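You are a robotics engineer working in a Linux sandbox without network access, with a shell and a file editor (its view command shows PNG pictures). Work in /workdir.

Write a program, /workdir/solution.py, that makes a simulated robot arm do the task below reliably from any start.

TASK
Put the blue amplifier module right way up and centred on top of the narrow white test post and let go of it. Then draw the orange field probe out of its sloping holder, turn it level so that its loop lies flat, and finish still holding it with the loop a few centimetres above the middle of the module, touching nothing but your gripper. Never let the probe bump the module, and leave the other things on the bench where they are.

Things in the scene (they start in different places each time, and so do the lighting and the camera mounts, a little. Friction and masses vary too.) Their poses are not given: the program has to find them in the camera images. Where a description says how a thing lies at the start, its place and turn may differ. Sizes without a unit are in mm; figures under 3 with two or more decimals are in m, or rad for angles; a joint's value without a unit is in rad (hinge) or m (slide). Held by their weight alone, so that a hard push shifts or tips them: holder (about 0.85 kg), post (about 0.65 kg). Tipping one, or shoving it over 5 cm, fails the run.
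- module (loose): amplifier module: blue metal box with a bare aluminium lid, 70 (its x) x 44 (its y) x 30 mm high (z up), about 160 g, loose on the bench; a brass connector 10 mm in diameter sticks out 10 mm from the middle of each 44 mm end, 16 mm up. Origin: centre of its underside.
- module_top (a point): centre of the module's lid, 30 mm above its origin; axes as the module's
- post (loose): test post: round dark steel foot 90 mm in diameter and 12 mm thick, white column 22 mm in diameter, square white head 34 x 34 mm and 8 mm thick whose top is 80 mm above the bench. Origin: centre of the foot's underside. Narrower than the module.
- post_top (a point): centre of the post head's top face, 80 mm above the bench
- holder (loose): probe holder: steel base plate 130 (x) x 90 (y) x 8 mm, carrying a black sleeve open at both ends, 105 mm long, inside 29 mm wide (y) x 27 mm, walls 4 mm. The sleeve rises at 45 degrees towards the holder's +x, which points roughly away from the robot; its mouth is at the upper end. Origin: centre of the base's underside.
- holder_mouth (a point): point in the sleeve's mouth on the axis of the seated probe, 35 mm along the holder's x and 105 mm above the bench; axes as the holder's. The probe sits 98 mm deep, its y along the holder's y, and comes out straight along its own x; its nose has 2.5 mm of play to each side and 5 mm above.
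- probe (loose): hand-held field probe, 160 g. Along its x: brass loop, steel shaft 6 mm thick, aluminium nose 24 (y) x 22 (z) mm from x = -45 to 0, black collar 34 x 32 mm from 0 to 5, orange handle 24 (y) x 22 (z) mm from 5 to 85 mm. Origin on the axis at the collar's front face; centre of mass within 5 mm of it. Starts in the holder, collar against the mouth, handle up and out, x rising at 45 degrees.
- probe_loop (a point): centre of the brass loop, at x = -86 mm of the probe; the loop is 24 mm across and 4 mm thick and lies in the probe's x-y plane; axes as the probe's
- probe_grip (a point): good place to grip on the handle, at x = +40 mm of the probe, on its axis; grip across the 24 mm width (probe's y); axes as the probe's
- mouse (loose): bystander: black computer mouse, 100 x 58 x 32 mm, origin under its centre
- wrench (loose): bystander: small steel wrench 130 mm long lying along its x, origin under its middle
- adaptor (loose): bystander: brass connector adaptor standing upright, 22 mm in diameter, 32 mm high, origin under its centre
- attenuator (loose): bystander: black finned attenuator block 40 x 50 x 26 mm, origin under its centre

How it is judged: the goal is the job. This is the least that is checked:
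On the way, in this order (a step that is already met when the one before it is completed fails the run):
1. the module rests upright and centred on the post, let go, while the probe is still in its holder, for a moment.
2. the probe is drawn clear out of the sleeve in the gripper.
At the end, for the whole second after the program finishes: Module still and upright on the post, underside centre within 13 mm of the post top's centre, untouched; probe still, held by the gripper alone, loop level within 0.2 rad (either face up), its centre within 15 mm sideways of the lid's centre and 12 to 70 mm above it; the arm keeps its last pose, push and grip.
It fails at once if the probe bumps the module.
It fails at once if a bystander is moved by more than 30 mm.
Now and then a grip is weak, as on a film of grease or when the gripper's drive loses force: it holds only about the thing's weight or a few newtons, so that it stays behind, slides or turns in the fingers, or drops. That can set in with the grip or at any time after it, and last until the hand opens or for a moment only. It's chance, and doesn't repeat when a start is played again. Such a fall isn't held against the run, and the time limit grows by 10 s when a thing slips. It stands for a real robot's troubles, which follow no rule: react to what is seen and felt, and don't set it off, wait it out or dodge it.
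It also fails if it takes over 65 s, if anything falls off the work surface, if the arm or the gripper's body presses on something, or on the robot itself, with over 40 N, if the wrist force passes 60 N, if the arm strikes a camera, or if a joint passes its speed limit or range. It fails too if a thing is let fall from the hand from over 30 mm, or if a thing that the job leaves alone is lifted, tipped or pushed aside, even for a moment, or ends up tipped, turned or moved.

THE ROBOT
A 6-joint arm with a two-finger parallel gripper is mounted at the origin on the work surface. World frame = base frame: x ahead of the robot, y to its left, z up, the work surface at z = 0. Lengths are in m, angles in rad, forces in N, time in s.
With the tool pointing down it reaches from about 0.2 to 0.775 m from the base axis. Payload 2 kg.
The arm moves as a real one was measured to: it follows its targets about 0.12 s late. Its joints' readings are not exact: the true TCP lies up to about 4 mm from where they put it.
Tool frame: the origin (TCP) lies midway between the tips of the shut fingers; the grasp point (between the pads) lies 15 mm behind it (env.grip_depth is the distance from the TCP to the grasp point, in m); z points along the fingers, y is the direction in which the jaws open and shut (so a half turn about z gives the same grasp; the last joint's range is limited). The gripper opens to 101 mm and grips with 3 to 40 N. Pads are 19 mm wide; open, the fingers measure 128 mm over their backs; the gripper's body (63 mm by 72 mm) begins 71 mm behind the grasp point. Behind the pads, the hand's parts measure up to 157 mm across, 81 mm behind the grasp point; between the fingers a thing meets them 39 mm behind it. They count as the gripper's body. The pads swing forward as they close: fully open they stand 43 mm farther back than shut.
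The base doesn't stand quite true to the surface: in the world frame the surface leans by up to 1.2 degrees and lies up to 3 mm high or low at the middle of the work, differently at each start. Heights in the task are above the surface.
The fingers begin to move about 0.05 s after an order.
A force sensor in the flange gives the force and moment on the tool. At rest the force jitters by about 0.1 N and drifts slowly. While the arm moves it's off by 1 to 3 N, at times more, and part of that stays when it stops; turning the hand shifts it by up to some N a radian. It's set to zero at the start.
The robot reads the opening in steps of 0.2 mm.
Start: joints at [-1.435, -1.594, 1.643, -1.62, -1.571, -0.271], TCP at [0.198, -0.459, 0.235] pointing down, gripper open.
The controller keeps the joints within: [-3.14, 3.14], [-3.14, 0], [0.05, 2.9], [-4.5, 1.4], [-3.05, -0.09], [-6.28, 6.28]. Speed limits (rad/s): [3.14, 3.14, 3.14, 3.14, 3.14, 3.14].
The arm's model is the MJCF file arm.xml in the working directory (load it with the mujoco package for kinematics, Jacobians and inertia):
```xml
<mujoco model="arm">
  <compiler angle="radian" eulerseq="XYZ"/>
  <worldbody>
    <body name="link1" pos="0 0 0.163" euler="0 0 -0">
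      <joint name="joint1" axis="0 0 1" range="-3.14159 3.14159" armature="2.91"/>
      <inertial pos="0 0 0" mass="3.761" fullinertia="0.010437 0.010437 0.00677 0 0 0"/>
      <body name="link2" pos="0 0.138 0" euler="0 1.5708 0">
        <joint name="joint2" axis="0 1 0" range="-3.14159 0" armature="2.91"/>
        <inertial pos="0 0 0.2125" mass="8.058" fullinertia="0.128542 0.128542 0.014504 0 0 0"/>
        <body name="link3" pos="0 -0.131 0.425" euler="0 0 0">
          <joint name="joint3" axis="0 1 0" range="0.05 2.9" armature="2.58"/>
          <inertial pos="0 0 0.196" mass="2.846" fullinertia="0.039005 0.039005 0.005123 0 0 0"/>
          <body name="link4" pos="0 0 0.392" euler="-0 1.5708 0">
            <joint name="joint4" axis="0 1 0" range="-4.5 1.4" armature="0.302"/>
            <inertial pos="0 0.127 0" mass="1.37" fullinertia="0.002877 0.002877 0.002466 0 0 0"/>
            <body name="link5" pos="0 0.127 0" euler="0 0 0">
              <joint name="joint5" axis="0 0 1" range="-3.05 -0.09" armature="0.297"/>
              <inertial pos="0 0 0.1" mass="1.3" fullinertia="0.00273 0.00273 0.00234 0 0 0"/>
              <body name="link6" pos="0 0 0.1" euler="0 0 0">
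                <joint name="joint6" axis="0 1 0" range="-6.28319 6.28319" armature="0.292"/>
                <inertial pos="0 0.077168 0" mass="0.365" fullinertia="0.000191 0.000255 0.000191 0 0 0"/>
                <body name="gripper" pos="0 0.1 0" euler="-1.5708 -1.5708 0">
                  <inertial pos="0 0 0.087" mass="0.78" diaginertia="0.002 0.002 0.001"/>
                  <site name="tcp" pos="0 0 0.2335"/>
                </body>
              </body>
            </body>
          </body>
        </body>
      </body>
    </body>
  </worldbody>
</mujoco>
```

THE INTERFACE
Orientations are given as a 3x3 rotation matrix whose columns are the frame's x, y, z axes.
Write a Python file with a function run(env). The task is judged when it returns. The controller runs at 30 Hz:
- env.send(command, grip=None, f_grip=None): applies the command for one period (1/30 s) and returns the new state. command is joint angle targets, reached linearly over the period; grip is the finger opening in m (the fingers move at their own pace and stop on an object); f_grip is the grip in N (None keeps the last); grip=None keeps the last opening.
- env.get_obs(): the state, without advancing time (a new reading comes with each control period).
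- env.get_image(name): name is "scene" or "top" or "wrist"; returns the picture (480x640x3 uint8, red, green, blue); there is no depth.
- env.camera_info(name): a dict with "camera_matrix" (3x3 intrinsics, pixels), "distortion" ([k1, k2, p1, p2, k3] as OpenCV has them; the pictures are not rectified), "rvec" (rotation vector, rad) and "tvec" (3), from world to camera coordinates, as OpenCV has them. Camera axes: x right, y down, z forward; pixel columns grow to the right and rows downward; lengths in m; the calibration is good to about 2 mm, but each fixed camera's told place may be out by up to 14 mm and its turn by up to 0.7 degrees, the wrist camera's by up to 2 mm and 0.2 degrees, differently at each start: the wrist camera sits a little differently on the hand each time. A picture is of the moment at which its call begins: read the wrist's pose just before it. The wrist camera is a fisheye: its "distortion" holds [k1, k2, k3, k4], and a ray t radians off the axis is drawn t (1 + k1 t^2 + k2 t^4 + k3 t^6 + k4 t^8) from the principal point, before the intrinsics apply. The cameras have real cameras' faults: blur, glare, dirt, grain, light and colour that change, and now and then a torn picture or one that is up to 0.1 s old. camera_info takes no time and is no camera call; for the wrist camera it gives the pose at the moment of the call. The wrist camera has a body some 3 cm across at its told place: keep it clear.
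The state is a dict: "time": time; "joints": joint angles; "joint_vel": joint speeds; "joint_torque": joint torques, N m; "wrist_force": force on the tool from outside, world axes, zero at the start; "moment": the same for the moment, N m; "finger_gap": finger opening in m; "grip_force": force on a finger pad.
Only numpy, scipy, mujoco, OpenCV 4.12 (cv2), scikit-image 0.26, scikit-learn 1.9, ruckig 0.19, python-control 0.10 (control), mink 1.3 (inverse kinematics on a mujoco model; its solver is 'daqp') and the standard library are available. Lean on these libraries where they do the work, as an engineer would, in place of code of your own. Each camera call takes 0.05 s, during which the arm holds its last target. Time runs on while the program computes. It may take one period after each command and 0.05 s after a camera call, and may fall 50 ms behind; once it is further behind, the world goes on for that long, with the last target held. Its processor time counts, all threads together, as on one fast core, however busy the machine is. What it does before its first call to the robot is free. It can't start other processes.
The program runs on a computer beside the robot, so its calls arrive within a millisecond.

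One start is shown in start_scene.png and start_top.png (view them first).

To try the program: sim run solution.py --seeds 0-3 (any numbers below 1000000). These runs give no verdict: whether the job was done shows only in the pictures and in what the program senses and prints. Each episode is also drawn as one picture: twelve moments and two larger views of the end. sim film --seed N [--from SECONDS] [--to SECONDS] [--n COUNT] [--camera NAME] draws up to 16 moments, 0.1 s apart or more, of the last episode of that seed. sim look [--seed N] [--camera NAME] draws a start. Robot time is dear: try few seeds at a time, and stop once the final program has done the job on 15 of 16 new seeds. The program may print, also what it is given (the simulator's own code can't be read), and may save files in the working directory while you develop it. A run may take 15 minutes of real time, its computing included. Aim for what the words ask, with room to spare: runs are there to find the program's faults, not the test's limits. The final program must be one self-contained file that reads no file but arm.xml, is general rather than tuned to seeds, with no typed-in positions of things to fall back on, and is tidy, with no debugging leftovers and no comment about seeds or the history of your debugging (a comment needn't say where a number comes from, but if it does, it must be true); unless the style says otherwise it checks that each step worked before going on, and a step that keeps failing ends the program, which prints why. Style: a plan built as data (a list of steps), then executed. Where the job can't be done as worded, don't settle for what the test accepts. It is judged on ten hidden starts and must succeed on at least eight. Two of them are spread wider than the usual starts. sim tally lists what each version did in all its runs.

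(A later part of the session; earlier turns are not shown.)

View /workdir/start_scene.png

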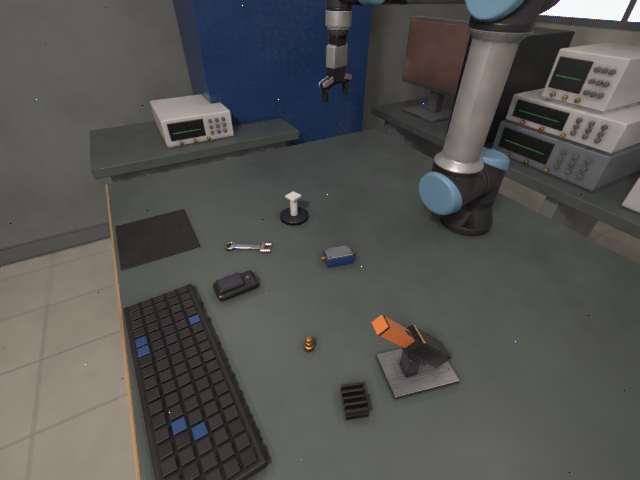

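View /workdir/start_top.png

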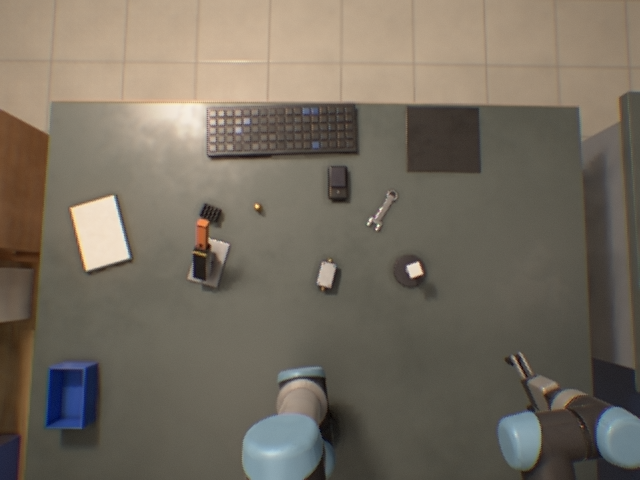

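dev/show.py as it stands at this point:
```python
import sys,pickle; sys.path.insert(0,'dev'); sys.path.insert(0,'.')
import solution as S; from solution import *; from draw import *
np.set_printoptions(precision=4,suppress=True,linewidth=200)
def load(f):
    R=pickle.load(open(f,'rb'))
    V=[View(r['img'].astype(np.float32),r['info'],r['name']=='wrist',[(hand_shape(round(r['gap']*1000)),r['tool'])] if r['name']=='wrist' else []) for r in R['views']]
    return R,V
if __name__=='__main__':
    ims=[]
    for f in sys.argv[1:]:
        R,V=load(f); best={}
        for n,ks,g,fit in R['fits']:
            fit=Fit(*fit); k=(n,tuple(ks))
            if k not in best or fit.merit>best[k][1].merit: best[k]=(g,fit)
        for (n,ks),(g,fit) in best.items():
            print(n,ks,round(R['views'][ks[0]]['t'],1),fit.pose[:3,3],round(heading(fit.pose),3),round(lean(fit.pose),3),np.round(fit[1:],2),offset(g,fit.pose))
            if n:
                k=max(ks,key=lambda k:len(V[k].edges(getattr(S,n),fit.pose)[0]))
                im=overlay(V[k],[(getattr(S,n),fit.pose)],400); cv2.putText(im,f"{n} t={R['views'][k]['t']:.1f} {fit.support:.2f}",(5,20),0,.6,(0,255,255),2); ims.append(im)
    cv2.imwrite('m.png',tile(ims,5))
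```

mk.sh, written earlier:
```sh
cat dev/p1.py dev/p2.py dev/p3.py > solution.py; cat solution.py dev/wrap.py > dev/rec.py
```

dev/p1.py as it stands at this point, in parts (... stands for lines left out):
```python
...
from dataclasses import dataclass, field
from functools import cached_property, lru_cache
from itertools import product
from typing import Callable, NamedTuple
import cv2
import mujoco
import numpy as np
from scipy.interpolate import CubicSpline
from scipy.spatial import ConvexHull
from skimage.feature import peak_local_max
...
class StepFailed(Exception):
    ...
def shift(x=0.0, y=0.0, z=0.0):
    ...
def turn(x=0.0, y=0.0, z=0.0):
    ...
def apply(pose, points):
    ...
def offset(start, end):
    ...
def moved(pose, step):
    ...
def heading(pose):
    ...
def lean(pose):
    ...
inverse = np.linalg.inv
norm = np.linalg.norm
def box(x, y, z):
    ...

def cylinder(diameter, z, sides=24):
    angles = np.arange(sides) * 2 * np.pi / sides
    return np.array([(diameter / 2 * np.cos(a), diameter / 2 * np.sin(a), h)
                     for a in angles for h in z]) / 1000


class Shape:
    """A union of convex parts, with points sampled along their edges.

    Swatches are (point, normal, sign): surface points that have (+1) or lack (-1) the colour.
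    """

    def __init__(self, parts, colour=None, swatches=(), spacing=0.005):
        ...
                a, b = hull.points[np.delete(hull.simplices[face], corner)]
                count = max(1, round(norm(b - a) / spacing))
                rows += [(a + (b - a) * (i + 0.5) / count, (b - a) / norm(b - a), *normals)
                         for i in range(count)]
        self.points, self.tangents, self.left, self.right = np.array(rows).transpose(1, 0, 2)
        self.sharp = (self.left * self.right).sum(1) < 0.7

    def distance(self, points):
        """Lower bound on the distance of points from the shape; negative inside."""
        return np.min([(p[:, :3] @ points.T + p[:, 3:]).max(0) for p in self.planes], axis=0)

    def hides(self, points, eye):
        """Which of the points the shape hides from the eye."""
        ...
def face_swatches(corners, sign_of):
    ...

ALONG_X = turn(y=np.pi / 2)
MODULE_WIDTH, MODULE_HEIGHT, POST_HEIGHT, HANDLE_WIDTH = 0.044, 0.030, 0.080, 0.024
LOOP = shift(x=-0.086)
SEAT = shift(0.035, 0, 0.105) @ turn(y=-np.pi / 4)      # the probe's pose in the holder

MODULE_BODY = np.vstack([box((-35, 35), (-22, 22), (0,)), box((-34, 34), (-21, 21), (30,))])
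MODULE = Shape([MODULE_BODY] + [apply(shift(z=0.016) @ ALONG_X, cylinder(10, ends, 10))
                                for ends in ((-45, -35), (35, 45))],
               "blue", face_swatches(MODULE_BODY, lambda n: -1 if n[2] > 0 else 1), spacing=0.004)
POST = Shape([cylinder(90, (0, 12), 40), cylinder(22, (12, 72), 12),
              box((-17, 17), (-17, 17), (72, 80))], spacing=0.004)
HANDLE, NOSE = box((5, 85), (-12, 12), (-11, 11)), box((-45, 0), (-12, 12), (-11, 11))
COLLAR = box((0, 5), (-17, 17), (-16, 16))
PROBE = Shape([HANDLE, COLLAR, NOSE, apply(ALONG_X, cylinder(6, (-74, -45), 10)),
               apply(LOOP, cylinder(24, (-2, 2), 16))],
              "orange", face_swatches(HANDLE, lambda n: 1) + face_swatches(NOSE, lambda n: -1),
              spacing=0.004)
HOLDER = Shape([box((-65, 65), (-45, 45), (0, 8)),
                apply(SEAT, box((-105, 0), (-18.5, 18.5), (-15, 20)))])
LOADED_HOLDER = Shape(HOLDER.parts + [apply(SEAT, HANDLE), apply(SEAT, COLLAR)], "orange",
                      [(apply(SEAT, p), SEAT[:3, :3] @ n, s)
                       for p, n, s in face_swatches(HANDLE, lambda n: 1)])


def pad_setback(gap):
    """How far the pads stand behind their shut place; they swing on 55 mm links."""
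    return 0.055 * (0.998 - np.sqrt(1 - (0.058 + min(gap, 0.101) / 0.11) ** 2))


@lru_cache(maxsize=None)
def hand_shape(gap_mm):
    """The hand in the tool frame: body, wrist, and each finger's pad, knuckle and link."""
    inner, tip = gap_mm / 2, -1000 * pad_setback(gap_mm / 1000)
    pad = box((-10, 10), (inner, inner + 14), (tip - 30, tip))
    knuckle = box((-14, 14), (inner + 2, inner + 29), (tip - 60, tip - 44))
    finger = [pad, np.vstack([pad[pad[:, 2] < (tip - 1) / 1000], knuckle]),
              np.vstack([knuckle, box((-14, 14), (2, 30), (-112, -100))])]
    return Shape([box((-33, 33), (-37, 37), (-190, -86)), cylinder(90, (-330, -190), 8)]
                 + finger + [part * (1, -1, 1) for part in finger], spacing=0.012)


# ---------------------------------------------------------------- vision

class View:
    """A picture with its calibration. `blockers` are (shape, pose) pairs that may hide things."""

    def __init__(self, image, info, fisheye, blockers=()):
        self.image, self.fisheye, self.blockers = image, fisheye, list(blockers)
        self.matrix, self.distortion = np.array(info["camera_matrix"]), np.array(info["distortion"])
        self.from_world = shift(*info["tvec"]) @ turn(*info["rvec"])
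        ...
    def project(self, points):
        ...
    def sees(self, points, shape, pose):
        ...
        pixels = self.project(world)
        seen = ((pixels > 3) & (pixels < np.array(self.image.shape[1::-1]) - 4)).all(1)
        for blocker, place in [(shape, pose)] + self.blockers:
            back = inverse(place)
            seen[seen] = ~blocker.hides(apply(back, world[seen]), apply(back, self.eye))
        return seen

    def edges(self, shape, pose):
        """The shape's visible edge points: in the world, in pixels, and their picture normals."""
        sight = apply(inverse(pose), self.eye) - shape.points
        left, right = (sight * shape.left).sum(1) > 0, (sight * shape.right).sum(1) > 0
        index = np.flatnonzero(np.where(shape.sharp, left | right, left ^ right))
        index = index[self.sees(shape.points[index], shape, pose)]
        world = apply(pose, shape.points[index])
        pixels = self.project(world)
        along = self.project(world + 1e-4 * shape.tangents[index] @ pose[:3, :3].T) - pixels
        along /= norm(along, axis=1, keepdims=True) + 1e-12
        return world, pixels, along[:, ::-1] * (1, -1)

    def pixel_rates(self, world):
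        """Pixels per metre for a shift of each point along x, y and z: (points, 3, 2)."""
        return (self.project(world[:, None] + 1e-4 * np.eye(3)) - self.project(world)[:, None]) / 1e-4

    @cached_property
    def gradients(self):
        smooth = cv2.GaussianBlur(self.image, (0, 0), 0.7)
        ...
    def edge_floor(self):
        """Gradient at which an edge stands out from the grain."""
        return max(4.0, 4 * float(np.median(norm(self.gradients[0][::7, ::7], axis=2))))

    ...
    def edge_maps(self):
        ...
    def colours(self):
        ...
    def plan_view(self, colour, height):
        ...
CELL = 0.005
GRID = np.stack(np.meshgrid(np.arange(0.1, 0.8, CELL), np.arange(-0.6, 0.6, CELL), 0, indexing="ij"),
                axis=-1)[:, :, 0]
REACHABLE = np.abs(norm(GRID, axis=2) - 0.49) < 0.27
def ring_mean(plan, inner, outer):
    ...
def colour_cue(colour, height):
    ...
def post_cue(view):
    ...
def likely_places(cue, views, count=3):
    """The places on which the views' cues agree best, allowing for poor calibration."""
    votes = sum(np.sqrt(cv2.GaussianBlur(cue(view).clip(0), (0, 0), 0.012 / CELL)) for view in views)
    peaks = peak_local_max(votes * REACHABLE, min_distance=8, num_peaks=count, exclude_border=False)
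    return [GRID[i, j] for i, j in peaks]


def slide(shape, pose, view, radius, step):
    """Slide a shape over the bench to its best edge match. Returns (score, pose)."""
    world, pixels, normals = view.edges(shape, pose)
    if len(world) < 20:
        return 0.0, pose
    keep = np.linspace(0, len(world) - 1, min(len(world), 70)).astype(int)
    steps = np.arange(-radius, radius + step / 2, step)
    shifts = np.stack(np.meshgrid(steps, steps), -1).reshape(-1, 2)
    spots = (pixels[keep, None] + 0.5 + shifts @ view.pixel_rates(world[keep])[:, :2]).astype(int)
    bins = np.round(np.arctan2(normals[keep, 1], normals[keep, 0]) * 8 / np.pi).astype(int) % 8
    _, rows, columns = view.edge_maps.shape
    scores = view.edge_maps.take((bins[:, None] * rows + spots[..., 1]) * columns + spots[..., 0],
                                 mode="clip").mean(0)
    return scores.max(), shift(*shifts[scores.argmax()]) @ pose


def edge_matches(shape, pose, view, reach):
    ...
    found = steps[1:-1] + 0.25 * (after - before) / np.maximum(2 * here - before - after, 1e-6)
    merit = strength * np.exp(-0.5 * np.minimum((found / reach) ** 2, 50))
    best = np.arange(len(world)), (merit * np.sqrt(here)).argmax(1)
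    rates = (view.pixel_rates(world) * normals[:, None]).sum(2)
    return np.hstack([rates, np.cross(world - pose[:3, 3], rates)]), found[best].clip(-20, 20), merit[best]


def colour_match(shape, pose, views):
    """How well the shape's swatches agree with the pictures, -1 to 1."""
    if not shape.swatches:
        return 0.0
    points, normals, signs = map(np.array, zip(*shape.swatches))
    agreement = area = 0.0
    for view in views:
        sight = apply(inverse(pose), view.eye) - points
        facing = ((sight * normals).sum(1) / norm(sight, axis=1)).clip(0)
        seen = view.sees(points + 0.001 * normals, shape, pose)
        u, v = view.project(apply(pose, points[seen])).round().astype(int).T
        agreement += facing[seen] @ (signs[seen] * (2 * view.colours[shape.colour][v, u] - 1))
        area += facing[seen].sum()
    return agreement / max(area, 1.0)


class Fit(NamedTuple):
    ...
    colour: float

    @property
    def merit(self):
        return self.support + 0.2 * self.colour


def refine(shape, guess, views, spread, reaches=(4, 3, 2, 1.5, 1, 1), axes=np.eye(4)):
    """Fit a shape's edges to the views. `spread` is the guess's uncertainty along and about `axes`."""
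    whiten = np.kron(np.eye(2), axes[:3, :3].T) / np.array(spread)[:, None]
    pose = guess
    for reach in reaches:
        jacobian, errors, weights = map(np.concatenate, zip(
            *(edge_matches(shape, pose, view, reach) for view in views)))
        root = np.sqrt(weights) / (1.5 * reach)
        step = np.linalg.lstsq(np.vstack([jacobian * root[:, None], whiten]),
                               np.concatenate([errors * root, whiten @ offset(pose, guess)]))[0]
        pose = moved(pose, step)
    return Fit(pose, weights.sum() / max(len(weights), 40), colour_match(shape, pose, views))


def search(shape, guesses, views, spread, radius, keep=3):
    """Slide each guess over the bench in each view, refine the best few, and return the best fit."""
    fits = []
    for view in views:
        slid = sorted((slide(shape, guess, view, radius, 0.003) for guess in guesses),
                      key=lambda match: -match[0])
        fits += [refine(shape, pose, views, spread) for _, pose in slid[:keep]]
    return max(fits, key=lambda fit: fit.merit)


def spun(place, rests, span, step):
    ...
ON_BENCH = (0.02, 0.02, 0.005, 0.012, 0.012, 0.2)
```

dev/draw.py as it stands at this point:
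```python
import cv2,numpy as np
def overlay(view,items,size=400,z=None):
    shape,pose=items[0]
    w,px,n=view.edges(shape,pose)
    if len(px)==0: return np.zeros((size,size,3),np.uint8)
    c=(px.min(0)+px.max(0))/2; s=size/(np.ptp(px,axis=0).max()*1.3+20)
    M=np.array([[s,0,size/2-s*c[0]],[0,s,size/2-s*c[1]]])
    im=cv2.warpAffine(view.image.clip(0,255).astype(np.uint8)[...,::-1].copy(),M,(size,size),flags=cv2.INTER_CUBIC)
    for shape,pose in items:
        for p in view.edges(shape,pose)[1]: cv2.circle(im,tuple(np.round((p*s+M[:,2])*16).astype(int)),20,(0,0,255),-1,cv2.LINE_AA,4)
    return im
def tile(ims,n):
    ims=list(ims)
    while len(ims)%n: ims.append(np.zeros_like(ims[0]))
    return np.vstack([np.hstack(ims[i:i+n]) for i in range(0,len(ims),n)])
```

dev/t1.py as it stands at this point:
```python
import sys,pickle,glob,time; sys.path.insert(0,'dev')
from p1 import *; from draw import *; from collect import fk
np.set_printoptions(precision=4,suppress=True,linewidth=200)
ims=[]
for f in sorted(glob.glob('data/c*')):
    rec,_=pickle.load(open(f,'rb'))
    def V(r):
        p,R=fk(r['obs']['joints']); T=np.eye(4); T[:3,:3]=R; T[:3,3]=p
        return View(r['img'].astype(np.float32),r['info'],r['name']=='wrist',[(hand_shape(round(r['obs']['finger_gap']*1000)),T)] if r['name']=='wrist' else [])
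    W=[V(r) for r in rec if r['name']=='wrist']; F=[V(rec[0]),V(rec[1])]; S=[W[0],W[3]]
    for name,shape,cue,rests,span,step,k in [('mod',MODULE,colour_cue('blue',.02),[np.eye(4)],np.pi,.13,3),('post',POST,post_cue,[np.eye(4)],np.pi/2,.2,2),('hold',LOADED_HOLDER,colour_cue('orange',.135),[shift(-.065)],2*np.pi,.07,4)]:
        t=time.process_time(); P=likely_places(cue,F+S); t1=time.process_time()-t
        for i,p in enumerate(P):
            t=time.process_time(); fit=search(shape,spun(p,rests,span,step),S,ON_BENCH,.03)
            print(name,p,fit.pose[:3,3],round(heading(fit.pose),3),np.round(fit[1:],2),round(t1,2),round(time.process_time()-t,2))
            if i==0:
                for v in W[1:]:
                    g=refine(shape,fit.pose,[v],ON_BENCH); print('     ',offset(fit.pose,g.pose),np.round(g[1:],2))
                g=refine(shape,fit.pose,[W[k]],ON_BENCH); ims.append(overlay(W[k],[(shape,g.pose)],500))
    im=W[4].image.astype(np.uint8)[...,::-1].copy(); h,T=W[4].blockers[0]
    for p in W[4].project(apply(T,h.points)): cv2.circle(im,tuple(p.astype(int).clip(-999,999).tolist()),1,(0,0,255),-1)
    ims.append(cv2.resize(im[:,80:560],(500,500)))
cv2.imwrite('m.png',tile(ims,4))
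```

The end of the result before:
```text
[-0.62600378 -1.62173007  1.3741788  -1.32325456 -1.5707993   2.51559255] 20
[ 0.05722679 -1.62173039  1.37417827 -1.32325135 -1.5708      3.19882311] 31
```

```bash
cd /workdir; sim run dev/rec.py --seeds 0 | tee out.txt; python dev/show.py $(grep -o 'data/r.*pkl' out.txt)
```

View /workdir/m.png

```text
seed 0: ran (10.42 s, 1.05 s of it while the program computed)
  peaks (forces smoothed over 0.04 s; joint_speed as a share of its limit): {'wrist_N': 3.49, 'joint_speed': 0.74}
  printed:
    0.0 survey
    6.1 measure_post
    7.1 grasp_module
    FAIL the module is not where it was expected
    end 9.1167
    data/r17142294783.pkl
seed 0 drawn, picture: /workdir/pics/film_5_0.png
1 run
POST (2, 3) 3.7 [ 0.4964 -0.2334  0.0075] 0.725 0.007 [0.59 0.  ] [-0.0036  0.0006  0.0075  0.0067 -0.001  -0.2753]
LOADED_HOLDER (2, 3) 3.7 [0.5363 0.1009 0.0077] -0.516 0.009 [ 0.56 -0.6 ] [-0.0068 -0.0027  0.0077  0.0091 -0.0021 -0.0432]
MODULE (2, 3) 3.7 [ 0.5085 -0.0553  0.0061] 1.593 0.003 [0.48 0.61] [ 0.0005  0.0007  0.0061 -0.0021 -0.0022  0.0331]
POST (4,) 7.0 [ 0.5012 -0.2327 -0.0022] 0.805 0.02 [0.53 0.  ] [ 0.0018  0.0006 -0.0097  0.0123 -0.0038  0.0805]
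MODULE (5,) 9.0 [ 0.5102 -0.0607  0.0045] 1.574 0.003 [0.33 0.59] [-0.0012  0.0005 -0.0016 -0.0006  0.0011 -0.0192]
```

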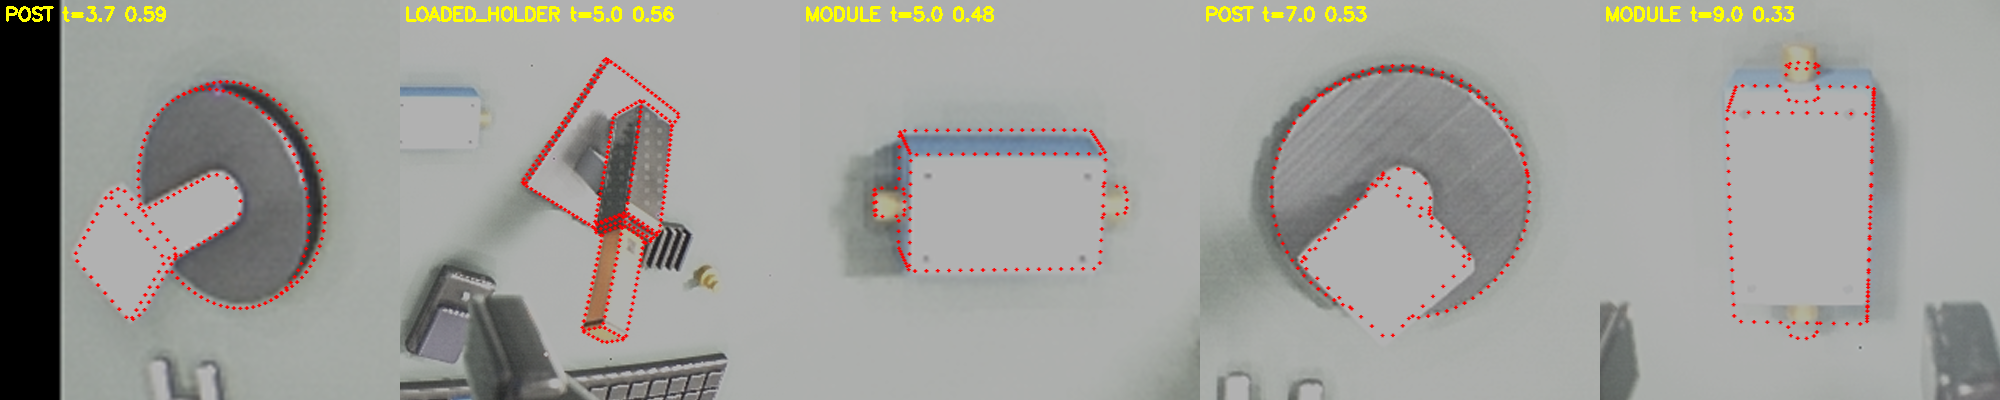

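```bash
cd /workdir; python - <<'E'
import sys; sys.path.insert(0,'dev')
from show import *
R,V=load('data/r17142294783.pkl')
ims=[v.image.astype(np.uint8)[...,::-1] for v in V[2:6]]
e=[cv2.cvtColor((np.sqrt((v.gradients[0]**2+v.gradients[1]**2).sum(2))*16).clip(0,255).astype(np.uint8),cv2.COLOR_GRAY2BGR) for v in V[4:6]]
cv2.imwrite('m.png',tile([ims[0],ims[2],ims[3],ims[1]]+e,3))
for v in V: print(np.median(norm(v.gradients[0][::7,::7],axis=2)), v.image.max((0,1)), np.percentile(v.image,[50,99]))
E
for s in $(seq 0 23); do sim look --seed $s --camera wrist >/dev/null; done; python -c "
import cv2,numpy as np
I=[cv2.imread(f'pics/look_{i}.png')[160:400,0:320] for i in range(33,57)]
cv2.imwrite('m2.png',np.vstack([np.hstack(I[k:k+6]) for k in range(0,24,6)]))"
```

View /workdir/m.png

View /workdir/m2.png

```text
0.5453416 [249. 249. 249.] [116. 232.]
2.7481418 [249. 249. 249.] [156. 237.]
0.24461502 [177. 177. 177.] [171. 177.]
0.23441091 [177. 177. 177.] [173. 177.]
0.3107406 [177. 177. 177.] [170. 177.]
0.34719002 [177. 177. 177.] [165. 177.]
```

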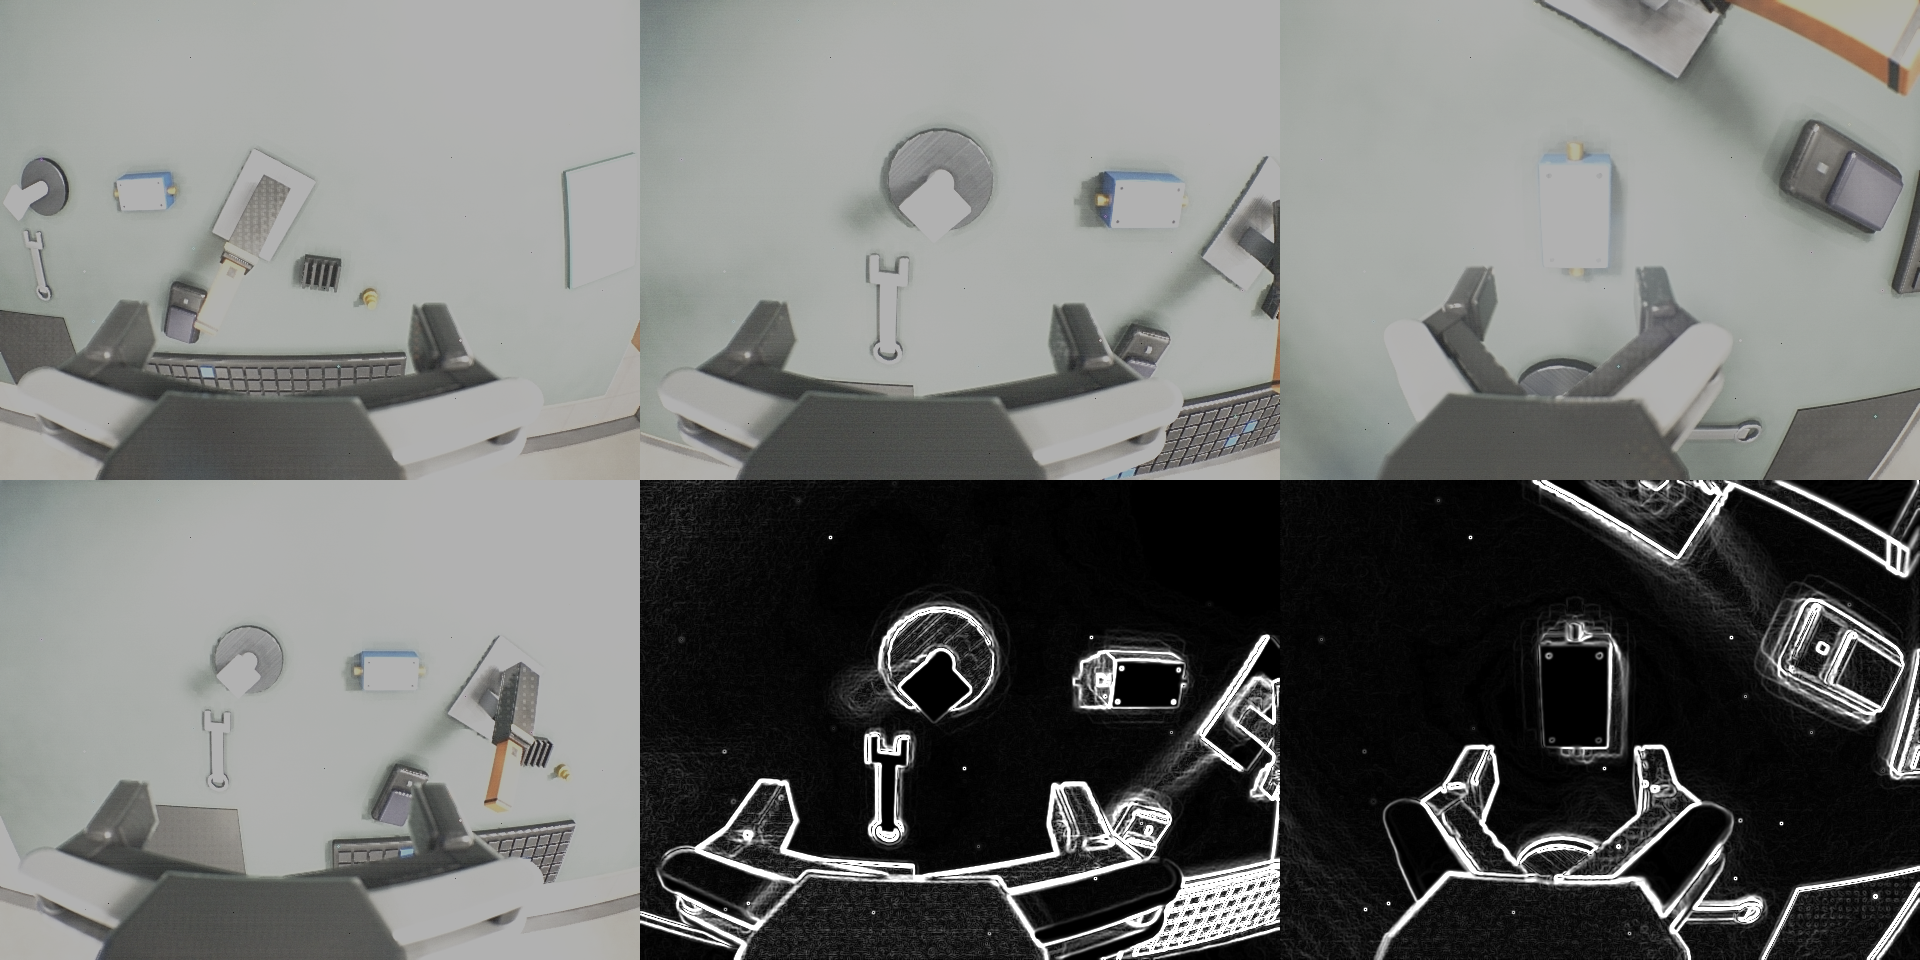

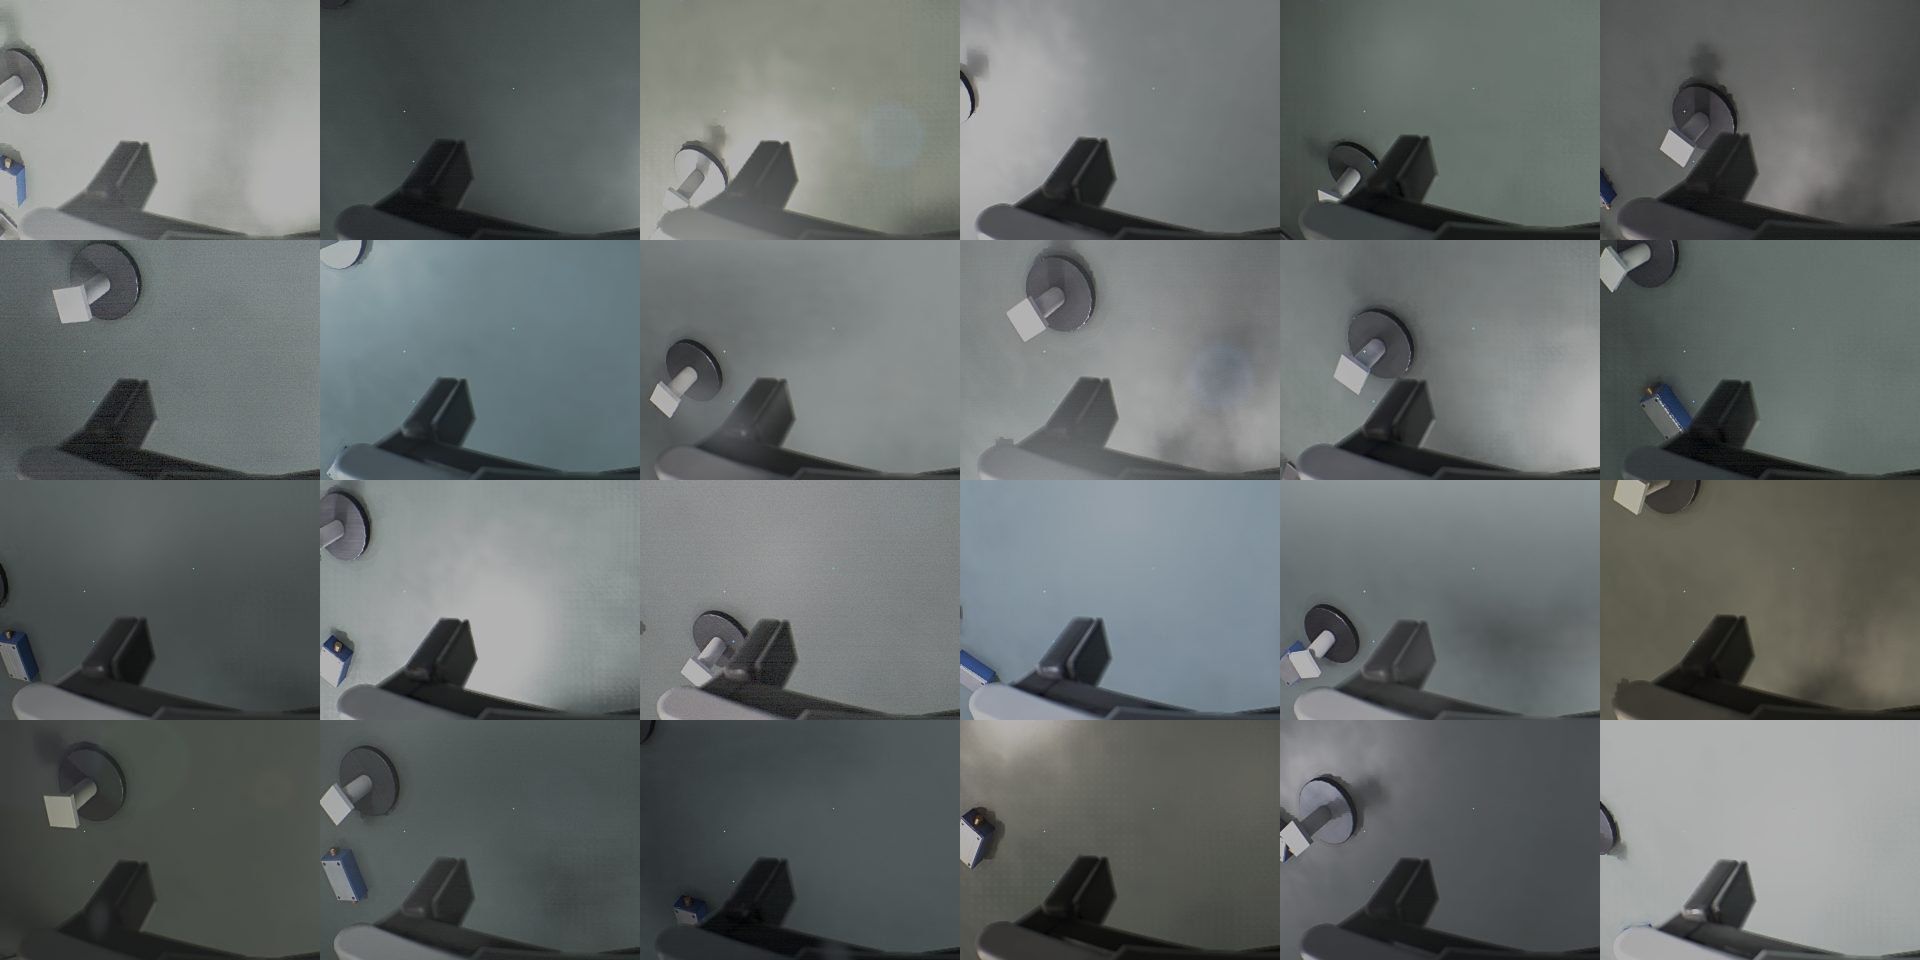

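```bash
cd /workdir; python - <<'E'
s=open('dev/p1.py').read()
def rep(a,b,new):
    global s
    i=s.index(a); j=s.index(b,i); s=s[:i]+new+s[j:]
rep('class Shape:','    def distance','''# A paint is the way in which red, green and blue change on stepping from the bench onto a face.
PLAIN, WHITE, BLUE, ORANGE = np.array([(0, 0, 0), (0.6, 0.6, 0.6), (-0.7, 0, 0.7), (0.7, 0, -0.7)])


class Shape:
    """A union of convex parts, with points sampled along their edges.

    `paints` gives each part's paint, or a function from a face's normal to its paint.
    Swatches are (point, normal, sign): surface points that have (+1) or lack (-1) `colour`.
    """

    def __init__(self, parts, paints=None, colour=None, swatches=(), spacing=0.004):
        self.parts, self.colour, self.swatches = parts, colour, swatches
        self.planes, rows = [], []
        for hull, paint in zip(map(ConvexHull, parts), paints or [PLAIN] * len(parts)):
            self.planes.append(np.unique(hull.equations.round(7), axis=0))
            for face, corner in product(range(hull.nsimplex), range(3)):
                other = hull.neighbors[face, corner]
                left, right = hull.equations[[face, other], :3]
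                if other < face or left @ right > 0.999:
                    continue
                a, b = hull.points[np.delete(hull.simplices[face], corner)]
                tangent = np.cross(left, right) / norm(np.cross(left, right))
                sides = [paint(n) if callable(paint) else paint for n in (left, right)]
                count = max(1, round(norm(b - a) / spacing))
                rows += [(a + (b - a) * (i + 0.5) / count, tangent, left, right, *sides)
                         for i in range(count)]
        (self.points, self.tangents, self.left, self.right,
         self.left_paint, self.right_paint) = np.array(rows).transpose(1, 0, 2)
        self.sharp = (self.left * self.right).sum(1) < 0.7

''')
rep('MODULE = Shape','def pad_setback','''CONNECTORS = [apply(shift(z=0.016) @ ALONG_X, cylinder(10, ends, 10)) for ends in ((-45, -35), (35, 45))]
MODULE = Shape([MODULE_BODY, *CONNECTORS], [lambda n: WHITE if n[2] > 0.9 else BLUE, ORANGE, ORANGE],
               "blue", face_swatches(MODULE_BODY, lambda n: -1 if n[2] > 0 else 1), spacing=0.003)
POST = Shape([cylinder(90, (0, 12), 40), cylinder(22, (12, 72), 12), box((-17, 17), (-17, 17), (72, 80))],
             [lambda n: PLAIN if n[2] > 0.9 else -WHITE, WHITE, WHITE], spacing=0.003)
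HANDLE, NOSE = box((5, 85), (-12, 12), (-11, 11)), box((-45, 0), (-12, 12), (-11, 11))
COLLAR = box((0, 5), (-17, 17), (-16, 16))
PROBE = Shape([HANDLE, COLLAR, NOSE, apply(ALONG_X, cylinder(6, (-74, -45), 10)),
               apply(LOOP, cylinder(24, (-2, 2), 16))], [ORANGE, -WHITE, PLAIN, PLAIN, ORANGE],
              "orange", face_swatches(HANDLE, lambda n: 1) + face_swatches(NOSE, lambda n: -1),
              spacing=0.003)
HOLDER = Shape([box((-65, 65), (-45, 45), (0, 8)), apply(SEAT, box((-105, 0), (-18.5, 18.5), (-15, 20)))])
LOADED_HOLDER = Shape([*HOLDER.parts, apply(SEAT, HANDLE), apply(SEAT, COLLAR)],
                      [PLAIN, -WHITE, ORANGE, -WHITE], "orange",
                      [(apply(SEAT, p), SEAT[:3, :3] @ n, s) for p, n, s in face_swatches(HANDLE, lambda n: 1)])


''')
rep('class View:','    """A picture with','''class Edges(NamedTuple):
    """A shape's visible edge points."""
    world: np.ndarray
    pixels: np.ndarray
    normals: np.ndarray     # across the edge, in the picture
    contrast: np.ndarray    # expected change of colour along the normal; zero if unknown
    weights: np.ndarray     # low for a fold between faces of one paint


class View:
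''')
rep('    def edges(','    def pixel_rates','''    def edges(self, shape, pose):
        sight = apply(inverse(pose), self.eye) - shape.points
        left, right = (sight * shape.left).sum(1) > 0, (sight * shape.right).sum(1) > 0
        shown = np.where(shape.sharp, left | right, left ^ right)
        shown[shown] = self.sees(shape.points[shown], shape, pose)
        world = apply(pose, shape.points[shown])
        pixels = self.project(world)
        along = self.project(world + 1e-4 * shape.tangents[shown] @ pose[:3, :3].T) - pixels
        along /= norm(along, axis=1, keepdims=True) + 1e-12
        contrast = (shape.left_paint * left[:, None] - shape.right_paint * right[:, None])[shown]
        weights = np.where((left & right)[shown] & ~contrast.any(1), 0.2, 1.0)
        return Edges(world, pixels, along[:, ::-1] * (1, -1), contrast, weights)

''')
s=s.replace('max(4.0, 4 * float','max(1.3, 2.5 * float')
rep('def slide(','def colour_match','''def slide(shape, pose, view, radius, count):
    """Slide a shape over the bench. Returns its best edge matches as (score, pose)."""
    edges = view.edges(shape, pose)
    keep = np.flatnonzero(edges.weights == 1)
    if len(keep) < 20:
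        return []
    keep = keep[np.linspace(0, len(keep) - 1, min(len(keep), 70)).astype(int)]
    world, pixels, normals = (values[keep] for values in edges[:3])
    steps = np.linspace(-radius, radius, 21)
    shifts = np.stack(np.meshgrid(steps, steps), -1).reshape(-1, 2)
    spots = (pixels[:, None] + 0.5 + shifts @ view.pixel_rates(world)[:, :2]).astype(int)
    bins = np.round(np.arctan2(normals[:, 1], normals[:, 0]) * 8 / np.pi).astype(int) % 8
    _, rows, columns = view.edge_maps.shape
    scores = view.edge_maps.take((bins[:, None] * rows + spots[..., 1]) * columns + spots[..., 0],
                                 mode="clip").mean(0)
    peaks = np.flatnonzero(scores == cv2.dilate(scores.reshape(21, 21), None).ravel())
    return [(scores[i], shift(*shifts[i]) @ pose) for i in peaks[np.argsort(-scores[peaks])[:count]]]


def edge_matches(shape, pose, view, reach):
    """For each visible edge point: its pose Jacobian, the pixels from it to the picture's edge,
    the merit of that match (0 to 1) and the point's weight."""
    world, pixels, normals, contrast, weights = view.edges(shape, pose)
    if not len(world):
        return np.zeros((0, 6)), weights, weights, weights
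    steps = np.arange(-2.5 * reach - 1, 2.5 * reach + 1.01, 0.5)
    spots = (pixels[:, None] + steps[:, None] * normals[:, None]).astype(np.float32)
    gx, gy = (cv2.remap(g, spots, None, cv2.INTER_CUBIC) for g in view.gradients)
    change = gx * normals[:, :1, None] + gy * normals[:, 1:, None]
    size = norm(change, axis=2) + 1e-6
    as_expected = (change * contrast[:, None]).sum(2) / size
    strength = (size ** 2 / ((gx * gx + gy * gy).sum(2) + 2 * view.edge_floor ** 2)) ** 2
    strength *= np.clip(1 + 2 * as_expected, 0.1, 1)
    before, here, after = size[:, :-2], size[:, 1:-1], size[:, 2:]
    found = steps[1:-1] + 0.25 * np.clip((after - before) / np.maximum(2 * here - before - after, 1e-6), -1, 1)
    merit = strength[:, 1:-1] * ((here > before) & (here >= after)) * np.exp(-0.5 * (found / reach) ** 2)
    best = np.arange(len(world)), (merit * np.sqrt(here)).argmax(1)
    rates = (view.pixel_rates(world) * normals[:, None]).sum(2)
    return np.hstack([rates, np.cross(world - pose[:3, 3], rates)]), found[best], merit[best], weights


''')
s=s.replace('''        jacobian, errors, weights = map''','''        jacobian, errors, merits, weights = map''').replace('np.sqrt(weights) / (1.5 * reach)','np.sqrt(merits * weights) / (2 * reach)').replace('weights.sum() / max(len(weights), 40)','merits @ weights / max(weights.sum(), 40)')
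rep('def search(','def spun','''def search(shape, guesses, views, spread, radius, keep=4):
    """Slide each guess over the bench in each view, refine the best few, and return the best fit."""
    fits = [Fit(guesses[0], 0.0, 0.0)]
    for view in views:
        slid = [match for guess in guesses for match in slide(shape, guess, view, radius, keep)]
        slid.sort(key=lambda match: -match[0])
        fits += [refine(shape, pose, views, spread) for _, pose in slid[:keep]]
    return max(fits, key=lambda fit: fit.merit)


''')
s=s.replace('reaches=(4, 3, 2, 1.5, 1, 1)','reaches=(3, 2, 1.5, 1.2, 1, 1)')
open('dev/p1.py','w').write(s)
E
sed -i 's/w,px,n=view.edges(shape,pose)/px=view.edges(shape,pose).pixels/' dev/draw.py; sh dev/mk.sh
sed -i 's/g=refine(shape,fit.pose,\[v\],ON_BENCH)/g=search(shape,[fit.pose],[v],ON_BENCH,.012)/' dev/t1.py
OMP_NUM_THREADS=1 python dev/t1.py
cat > dev/t2.py <<'E'
import sys; sys.path.insert(0,'dev')
from show import *
R,V=load('data/r17142294783.pkl'); ims=[]
for shape,cue,g,k in ((POST,post_cue,lambda at: spun(at, UPRIGHT, np.pi / 2, 0.2),[4]),(MODULE,colour_cue("blue", 0.02), lambda at: spun(at, UPRIGHT, np.pi, 0.13),[4,5])):
    p=find(shape,'',cue,g,V[:4],V[2:4]); print(p[:3,3])
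    for i in [2,3]+k:
        f=search(shape,[p],[V[i]],ON_BENCH,.012); print('  ',offset(p,f.pose),f[1:]); ims.append(overlay(V[i],[(shape,f.pose)],500))
cv2.imwrite('m2.png',tile(ims,4))
E
python dev/t2.py
```

View /workdir/m2.png

```text
mod [ 0.415 -0.1    0.   ] [ 0.4116 -0.1239 -0.005 ] 2.367 [0.74 0.87] 0.1 0.82
      [ 0.0002 -0.0003 -0.0005 -0.0051  0.0029 -0.007 ] [0.72 0.92]
      [ 0.003   0.0015 -0.0018  0.0038 -0.0041  0.005 ] [0.7  0.94]
      [ 0.0001 -0.0007 -0.0018 -0.0009 -0.0017  0.0042] [0.78 0.84]
      [-0.0013 -0.0029 -0.001  -0.0028 -0.005   0.0075] [0.68 0.82]
      [-0.0003 -0.0029 -0.0021 -0.0045 -0.0017  0.0053] [0.72 0.94]
mod [ 0.5   -0.345  0.   ] [ 0.4725 -0.32   -0.0016] 0.81 [0.2  0.03] 0.1 0.61
mod [0.1   0.595 0.   ] [0.1   0.595 0.   ] 0.0 [0. 0.] 0.1 0.09
post [ 0.475 -0.34   0.   ] [ 0.4728 -0.3421 -0.0025] 1.023 [0.74 0.  ] 0.08 0.45
      [-0.0001  0.0008  0.0008  0.0078 -0.0028  0.0265] [0.74 0.  ]
      [ 0.0022  0.0008 -0.0002  0.0006 -0.0011  0.0805] [0.71 0.  ]
      [ 0.0005 -0.0016 -0.0019 -0.0026 -0.0005 -0.0609] [0.76 0.  ]
      [0. 0. 0. 0. 0. 0.] [0. 0.]
      [0. 0. 0. 0. 0. 0.] [0. 0.]
post [ 0.405 -0.11   0.   ] [ 0.4172 -0.1156  0.0019] 0.796 [0.19 0.  ] 0.08 0.53
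post [0.485 0.33  0.   ] [0.5074 0.3418 0.0037] 0.506 [0.13 0.  ] 0.08 0.54
hold [0.46  0.275 0.   ] [ 0.4034  0.2874 -0.0064] -0.094 [0.7 1. ] 0.03 1.5
      [ 0.001   0.0037 -0.0039  0.0133  0.0054  0.014 ] [0.68 1.  ]
      [0. 0. 0. 0. 0. 0.] [0. 0.]
      [-0.0001  0.0019 -0.0024 -0.0052  0.0026 -0.    ] [0.76 1.  ]
      [-0.0017 -0.001  -0.0022  0.0033  0.0054  0.0029] [0.75 0.97]
      [-0.0005  0.0007 -0.0022  0.0125  0.0043  0.0091] [0.72 0.95]
hold [0.675 0.22  0.   ] [ 0.7345  0.1937 -0.002 ] -3.139 [ 0.38 -1.  ] 0.03 1.13
hold [0.585 0.115 0.   ] [0.6722 0.132  0.0001] -2.58 [0.06 0.  ] 0.03 1.45
mod [0.44 0.04 0.  ] [ 0.4287  0.0196 -0.006 ] 2.229 [0.57 0.81] 0.06 0.62
      [ 0.0009 -0.0007 -0.0026 -0.0037  0.002  -0.0034] [0.56 0.7 ]
      [ 0.0026  0.0032  0.001  -0.007   0.0068 -0.0036] [0.7  0.63]
      [ 0.0001  0.0002 -0.0014 -0.0038  0.0002 -0.0034] [0.63 0.91]
      [-0.0012 -0.0051 -0.0006  0.003  -0.0019  0.0084] [0.79 0.97]
      [ 0.0007 -0.0035 -0.0021  0.0057 -0.0068  0.0113] [0.72 1.  ]
mod [ 0.39  -0.305  0.   ] [ 0.3962 -0.2925 -0.0013] 1.939 [0.19 0.14] 0.06 0.73
mod [0.345 0.28  0.   ] [ 0.3707  0.28   -0.0003] 1.437 [0.16 0.27] 0.06 0.49
post [ 0.39 -0.31  0.  ] [ 0.3833 -0.3203  0.0023] 0.872 [0.84 0.  ] 0.06 0.51
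      [ 0.0001 -0.0002 -0.0004 -0.0007  0.0024 -0.0056] [0.84 0.  ]
      [ 0.0022  0.0021  0.0006 -0.0026  0.0034 -0.0135] [0.77 0.  ]
      [-0.0002 -0.0007 -0.0007 -0.0029  0.0008 -0.0075] [0.87 0.  ]
      [0. 0. 0. 0. 0. 0.] [0. 0.]
      [0. 0. 0. 0. 0. 0.] [0. 0.]
post [0.635 0.12  0.   ] [ 0.6484  0.1326 -0.0002] 0.961 [0.29 0.  ] 0.06 0.34
post [0.34  0.295 0.   ] [0.3635 0.2679 0.0017] 0.236 [0.14 0.  ] 0.06 0.59
hold [0.415 0.3   0.   ] [0.3609 0.2696 0.0002] 0.63 [0.6 0.5] 0.04 1.37
      [ 0.0004  0.001  -0.0018  0.0047 -0.0018  0.0013] [0.69 0.84]
      [0. 0. 0. 0. 0. 0.] [0. 0.]
      [-0.002   0.0054 -0.0071 -0.0017  0.015  -0.0031] [0.58 0.  ]
      [-0.0021 -0.0026 -0.0043 -0.0178 -0.0038 -0.0061] [0.72 0.96]
      [-0.0006 -0.0018 -0.0007 -0.0062 -0.0057 -0.0017] [0.69 0.1 ]
hold [ 0.1 -0.6  0. ] [ 0.035 -0.6    0.   ] 0.0 [0. 0.] 0.04 0.24
hold [0.695 0.3   0.   ] [0.7912 0.2709 0.0008] 2.968 [ 0.21 -1.  ] 0.04 0.96
mod [0.58  0.055 0.   ] [ 0.5997  0.0465 -0.0047] 2.854 [0.61 0.85] 0.08 0.73
      [ 0.0008 -0.0004 -0.0024  0.0022 -0.0011  0.0036] [0.64 0.84]
      [ 0.0033  0.0031 -0.0005 -0.0024  0.0037 -0.0133] [0.69 1.  ]
      [ 0.0004  0.0005  0.      0.0024 -0.0009 -0.0018] [0.71 0.79]
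      [-0.001  -0.0031  0.0006  0.0001  0.0031  0.0243] [0.66 0.62]
      [0.0029 0.0044 0.0003 0.     0.0003 0.082 ] [0.37 1.  ]
mod [ 0.37 -0.23  0.  ] [ 0.3665 -0.2403  0.0032] 2.883 [0.28 0.21] 0.08 0.68
mod [ 0.185 -0.56   0.   ] [ 0.185 -0.56   0.   ] 0.0 [0. 0.] 0.08 0.1
post [ 0.375 -0.25   0.   ] [ 0.372  -0.2602  0.0004] 1.332 [0.75 0.  ] 0.09 0.59
      [0.     0.0007 0.0022 0.0005 0.0007 0.0137] [0.75 0.  ]
      [0.0018 0.0027 0.0027 0.0024 0.0038 0.0012] [0.7 0. ]
      [-0.0002  0.0004  0.0002 -0.      0.002  -0.0048] [0.77 0.  ]
      [0. 0. 0. 0. 0. 0.] [0. 0.]
      [-0.0005 -0.0026 -0.0008 -0.0034 -0.0014  0.0162] [0.8 0. ]
post [0.685 0.265 0.   ] [ 0.6695  0.2596 -0.0014] 0.206 [0.14 0.  ] 0.09 0.6
post [0.565 0.105 0.   ] [0.5846 0.0773 0.0005] 1.429 [0.18 0.  ] 0.09 0.52
hold [0.545 0.11  0.   ] [ 0.4854  0.1319 -0.0015] -0.304 [ 0.66 -0.58] 0.03 1.59
      [ 0.0018 -0.0002 -0.0044 -0.0034  0.0014  0.0039] [ 0.72 -0.67]
      [ 0.0022  0.0013 -0.0013 -0.0133  0.0067 -0.0001] [0.72 0.2 ]
      [ 0.      0.0007 -0.0008  0.0018  0.0028  0.0033] [ 0.72 -0.42]
      [ 0.0003 -0.0064 -0.0063 -0.0092  0.0009  0.001 ] [0.75 0.  ]
      [ 0.0013 -0.0042 -0.0043 -0.016   0.0066 -0.001 ] [0.67 0.  ]
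hold [ 0.115 -0.6    0.   ] [ 0.05 -0.6   0.  ] 0.0 [0. 0.] 0.03 0.26
hold [0.745 0.15  0.   ] [0.7241 0.1769 0.001 ] -0.926 [0.13 0.  ] 0.03 1.04
[ 0.4971 -0.2346  0.0065]
   [-0.0008 -0.001  -0.0019  0.0057  0.0028  0.0196] (np.float64(0.7384333777815262), 0.0)
   [ 0.0019  0.0005 -0.001   0.0015  0.0015 -0.0301] (np.float64(0.6219473667112027), 0.0)
   [ 0.0033  0.0018 -0.0052  0.0025  0.0071  0.0295] (np.float64(0.5593336664230041), 0.0)
[ 0.5085 -0.0552  0.0061]
   [-0.0013  0.0005  0.001  -0.0013 -0.0051 -0.0057] (np.float64(0.7804718813750156), np.float64(0.6389716574713957))
   [ 0.0015  0.0003  0.0001  0.0022 -0.007  -0.0015] (np.float64(0.700177339854821), np.float64(0.5989198446695957))
   [ 0.0025  0.0013 -0.0011  0.0038 -0.0098 -0.0038] (np.float64(0.6983306340698944), np.float64(0.6410994902702676))
   [ 0.0016  0.0004 -0.0023 -0.0021  0.0003 -0.0057] (np.float64(0.6311568996716467), np.float64(0.6413171147285053))
```

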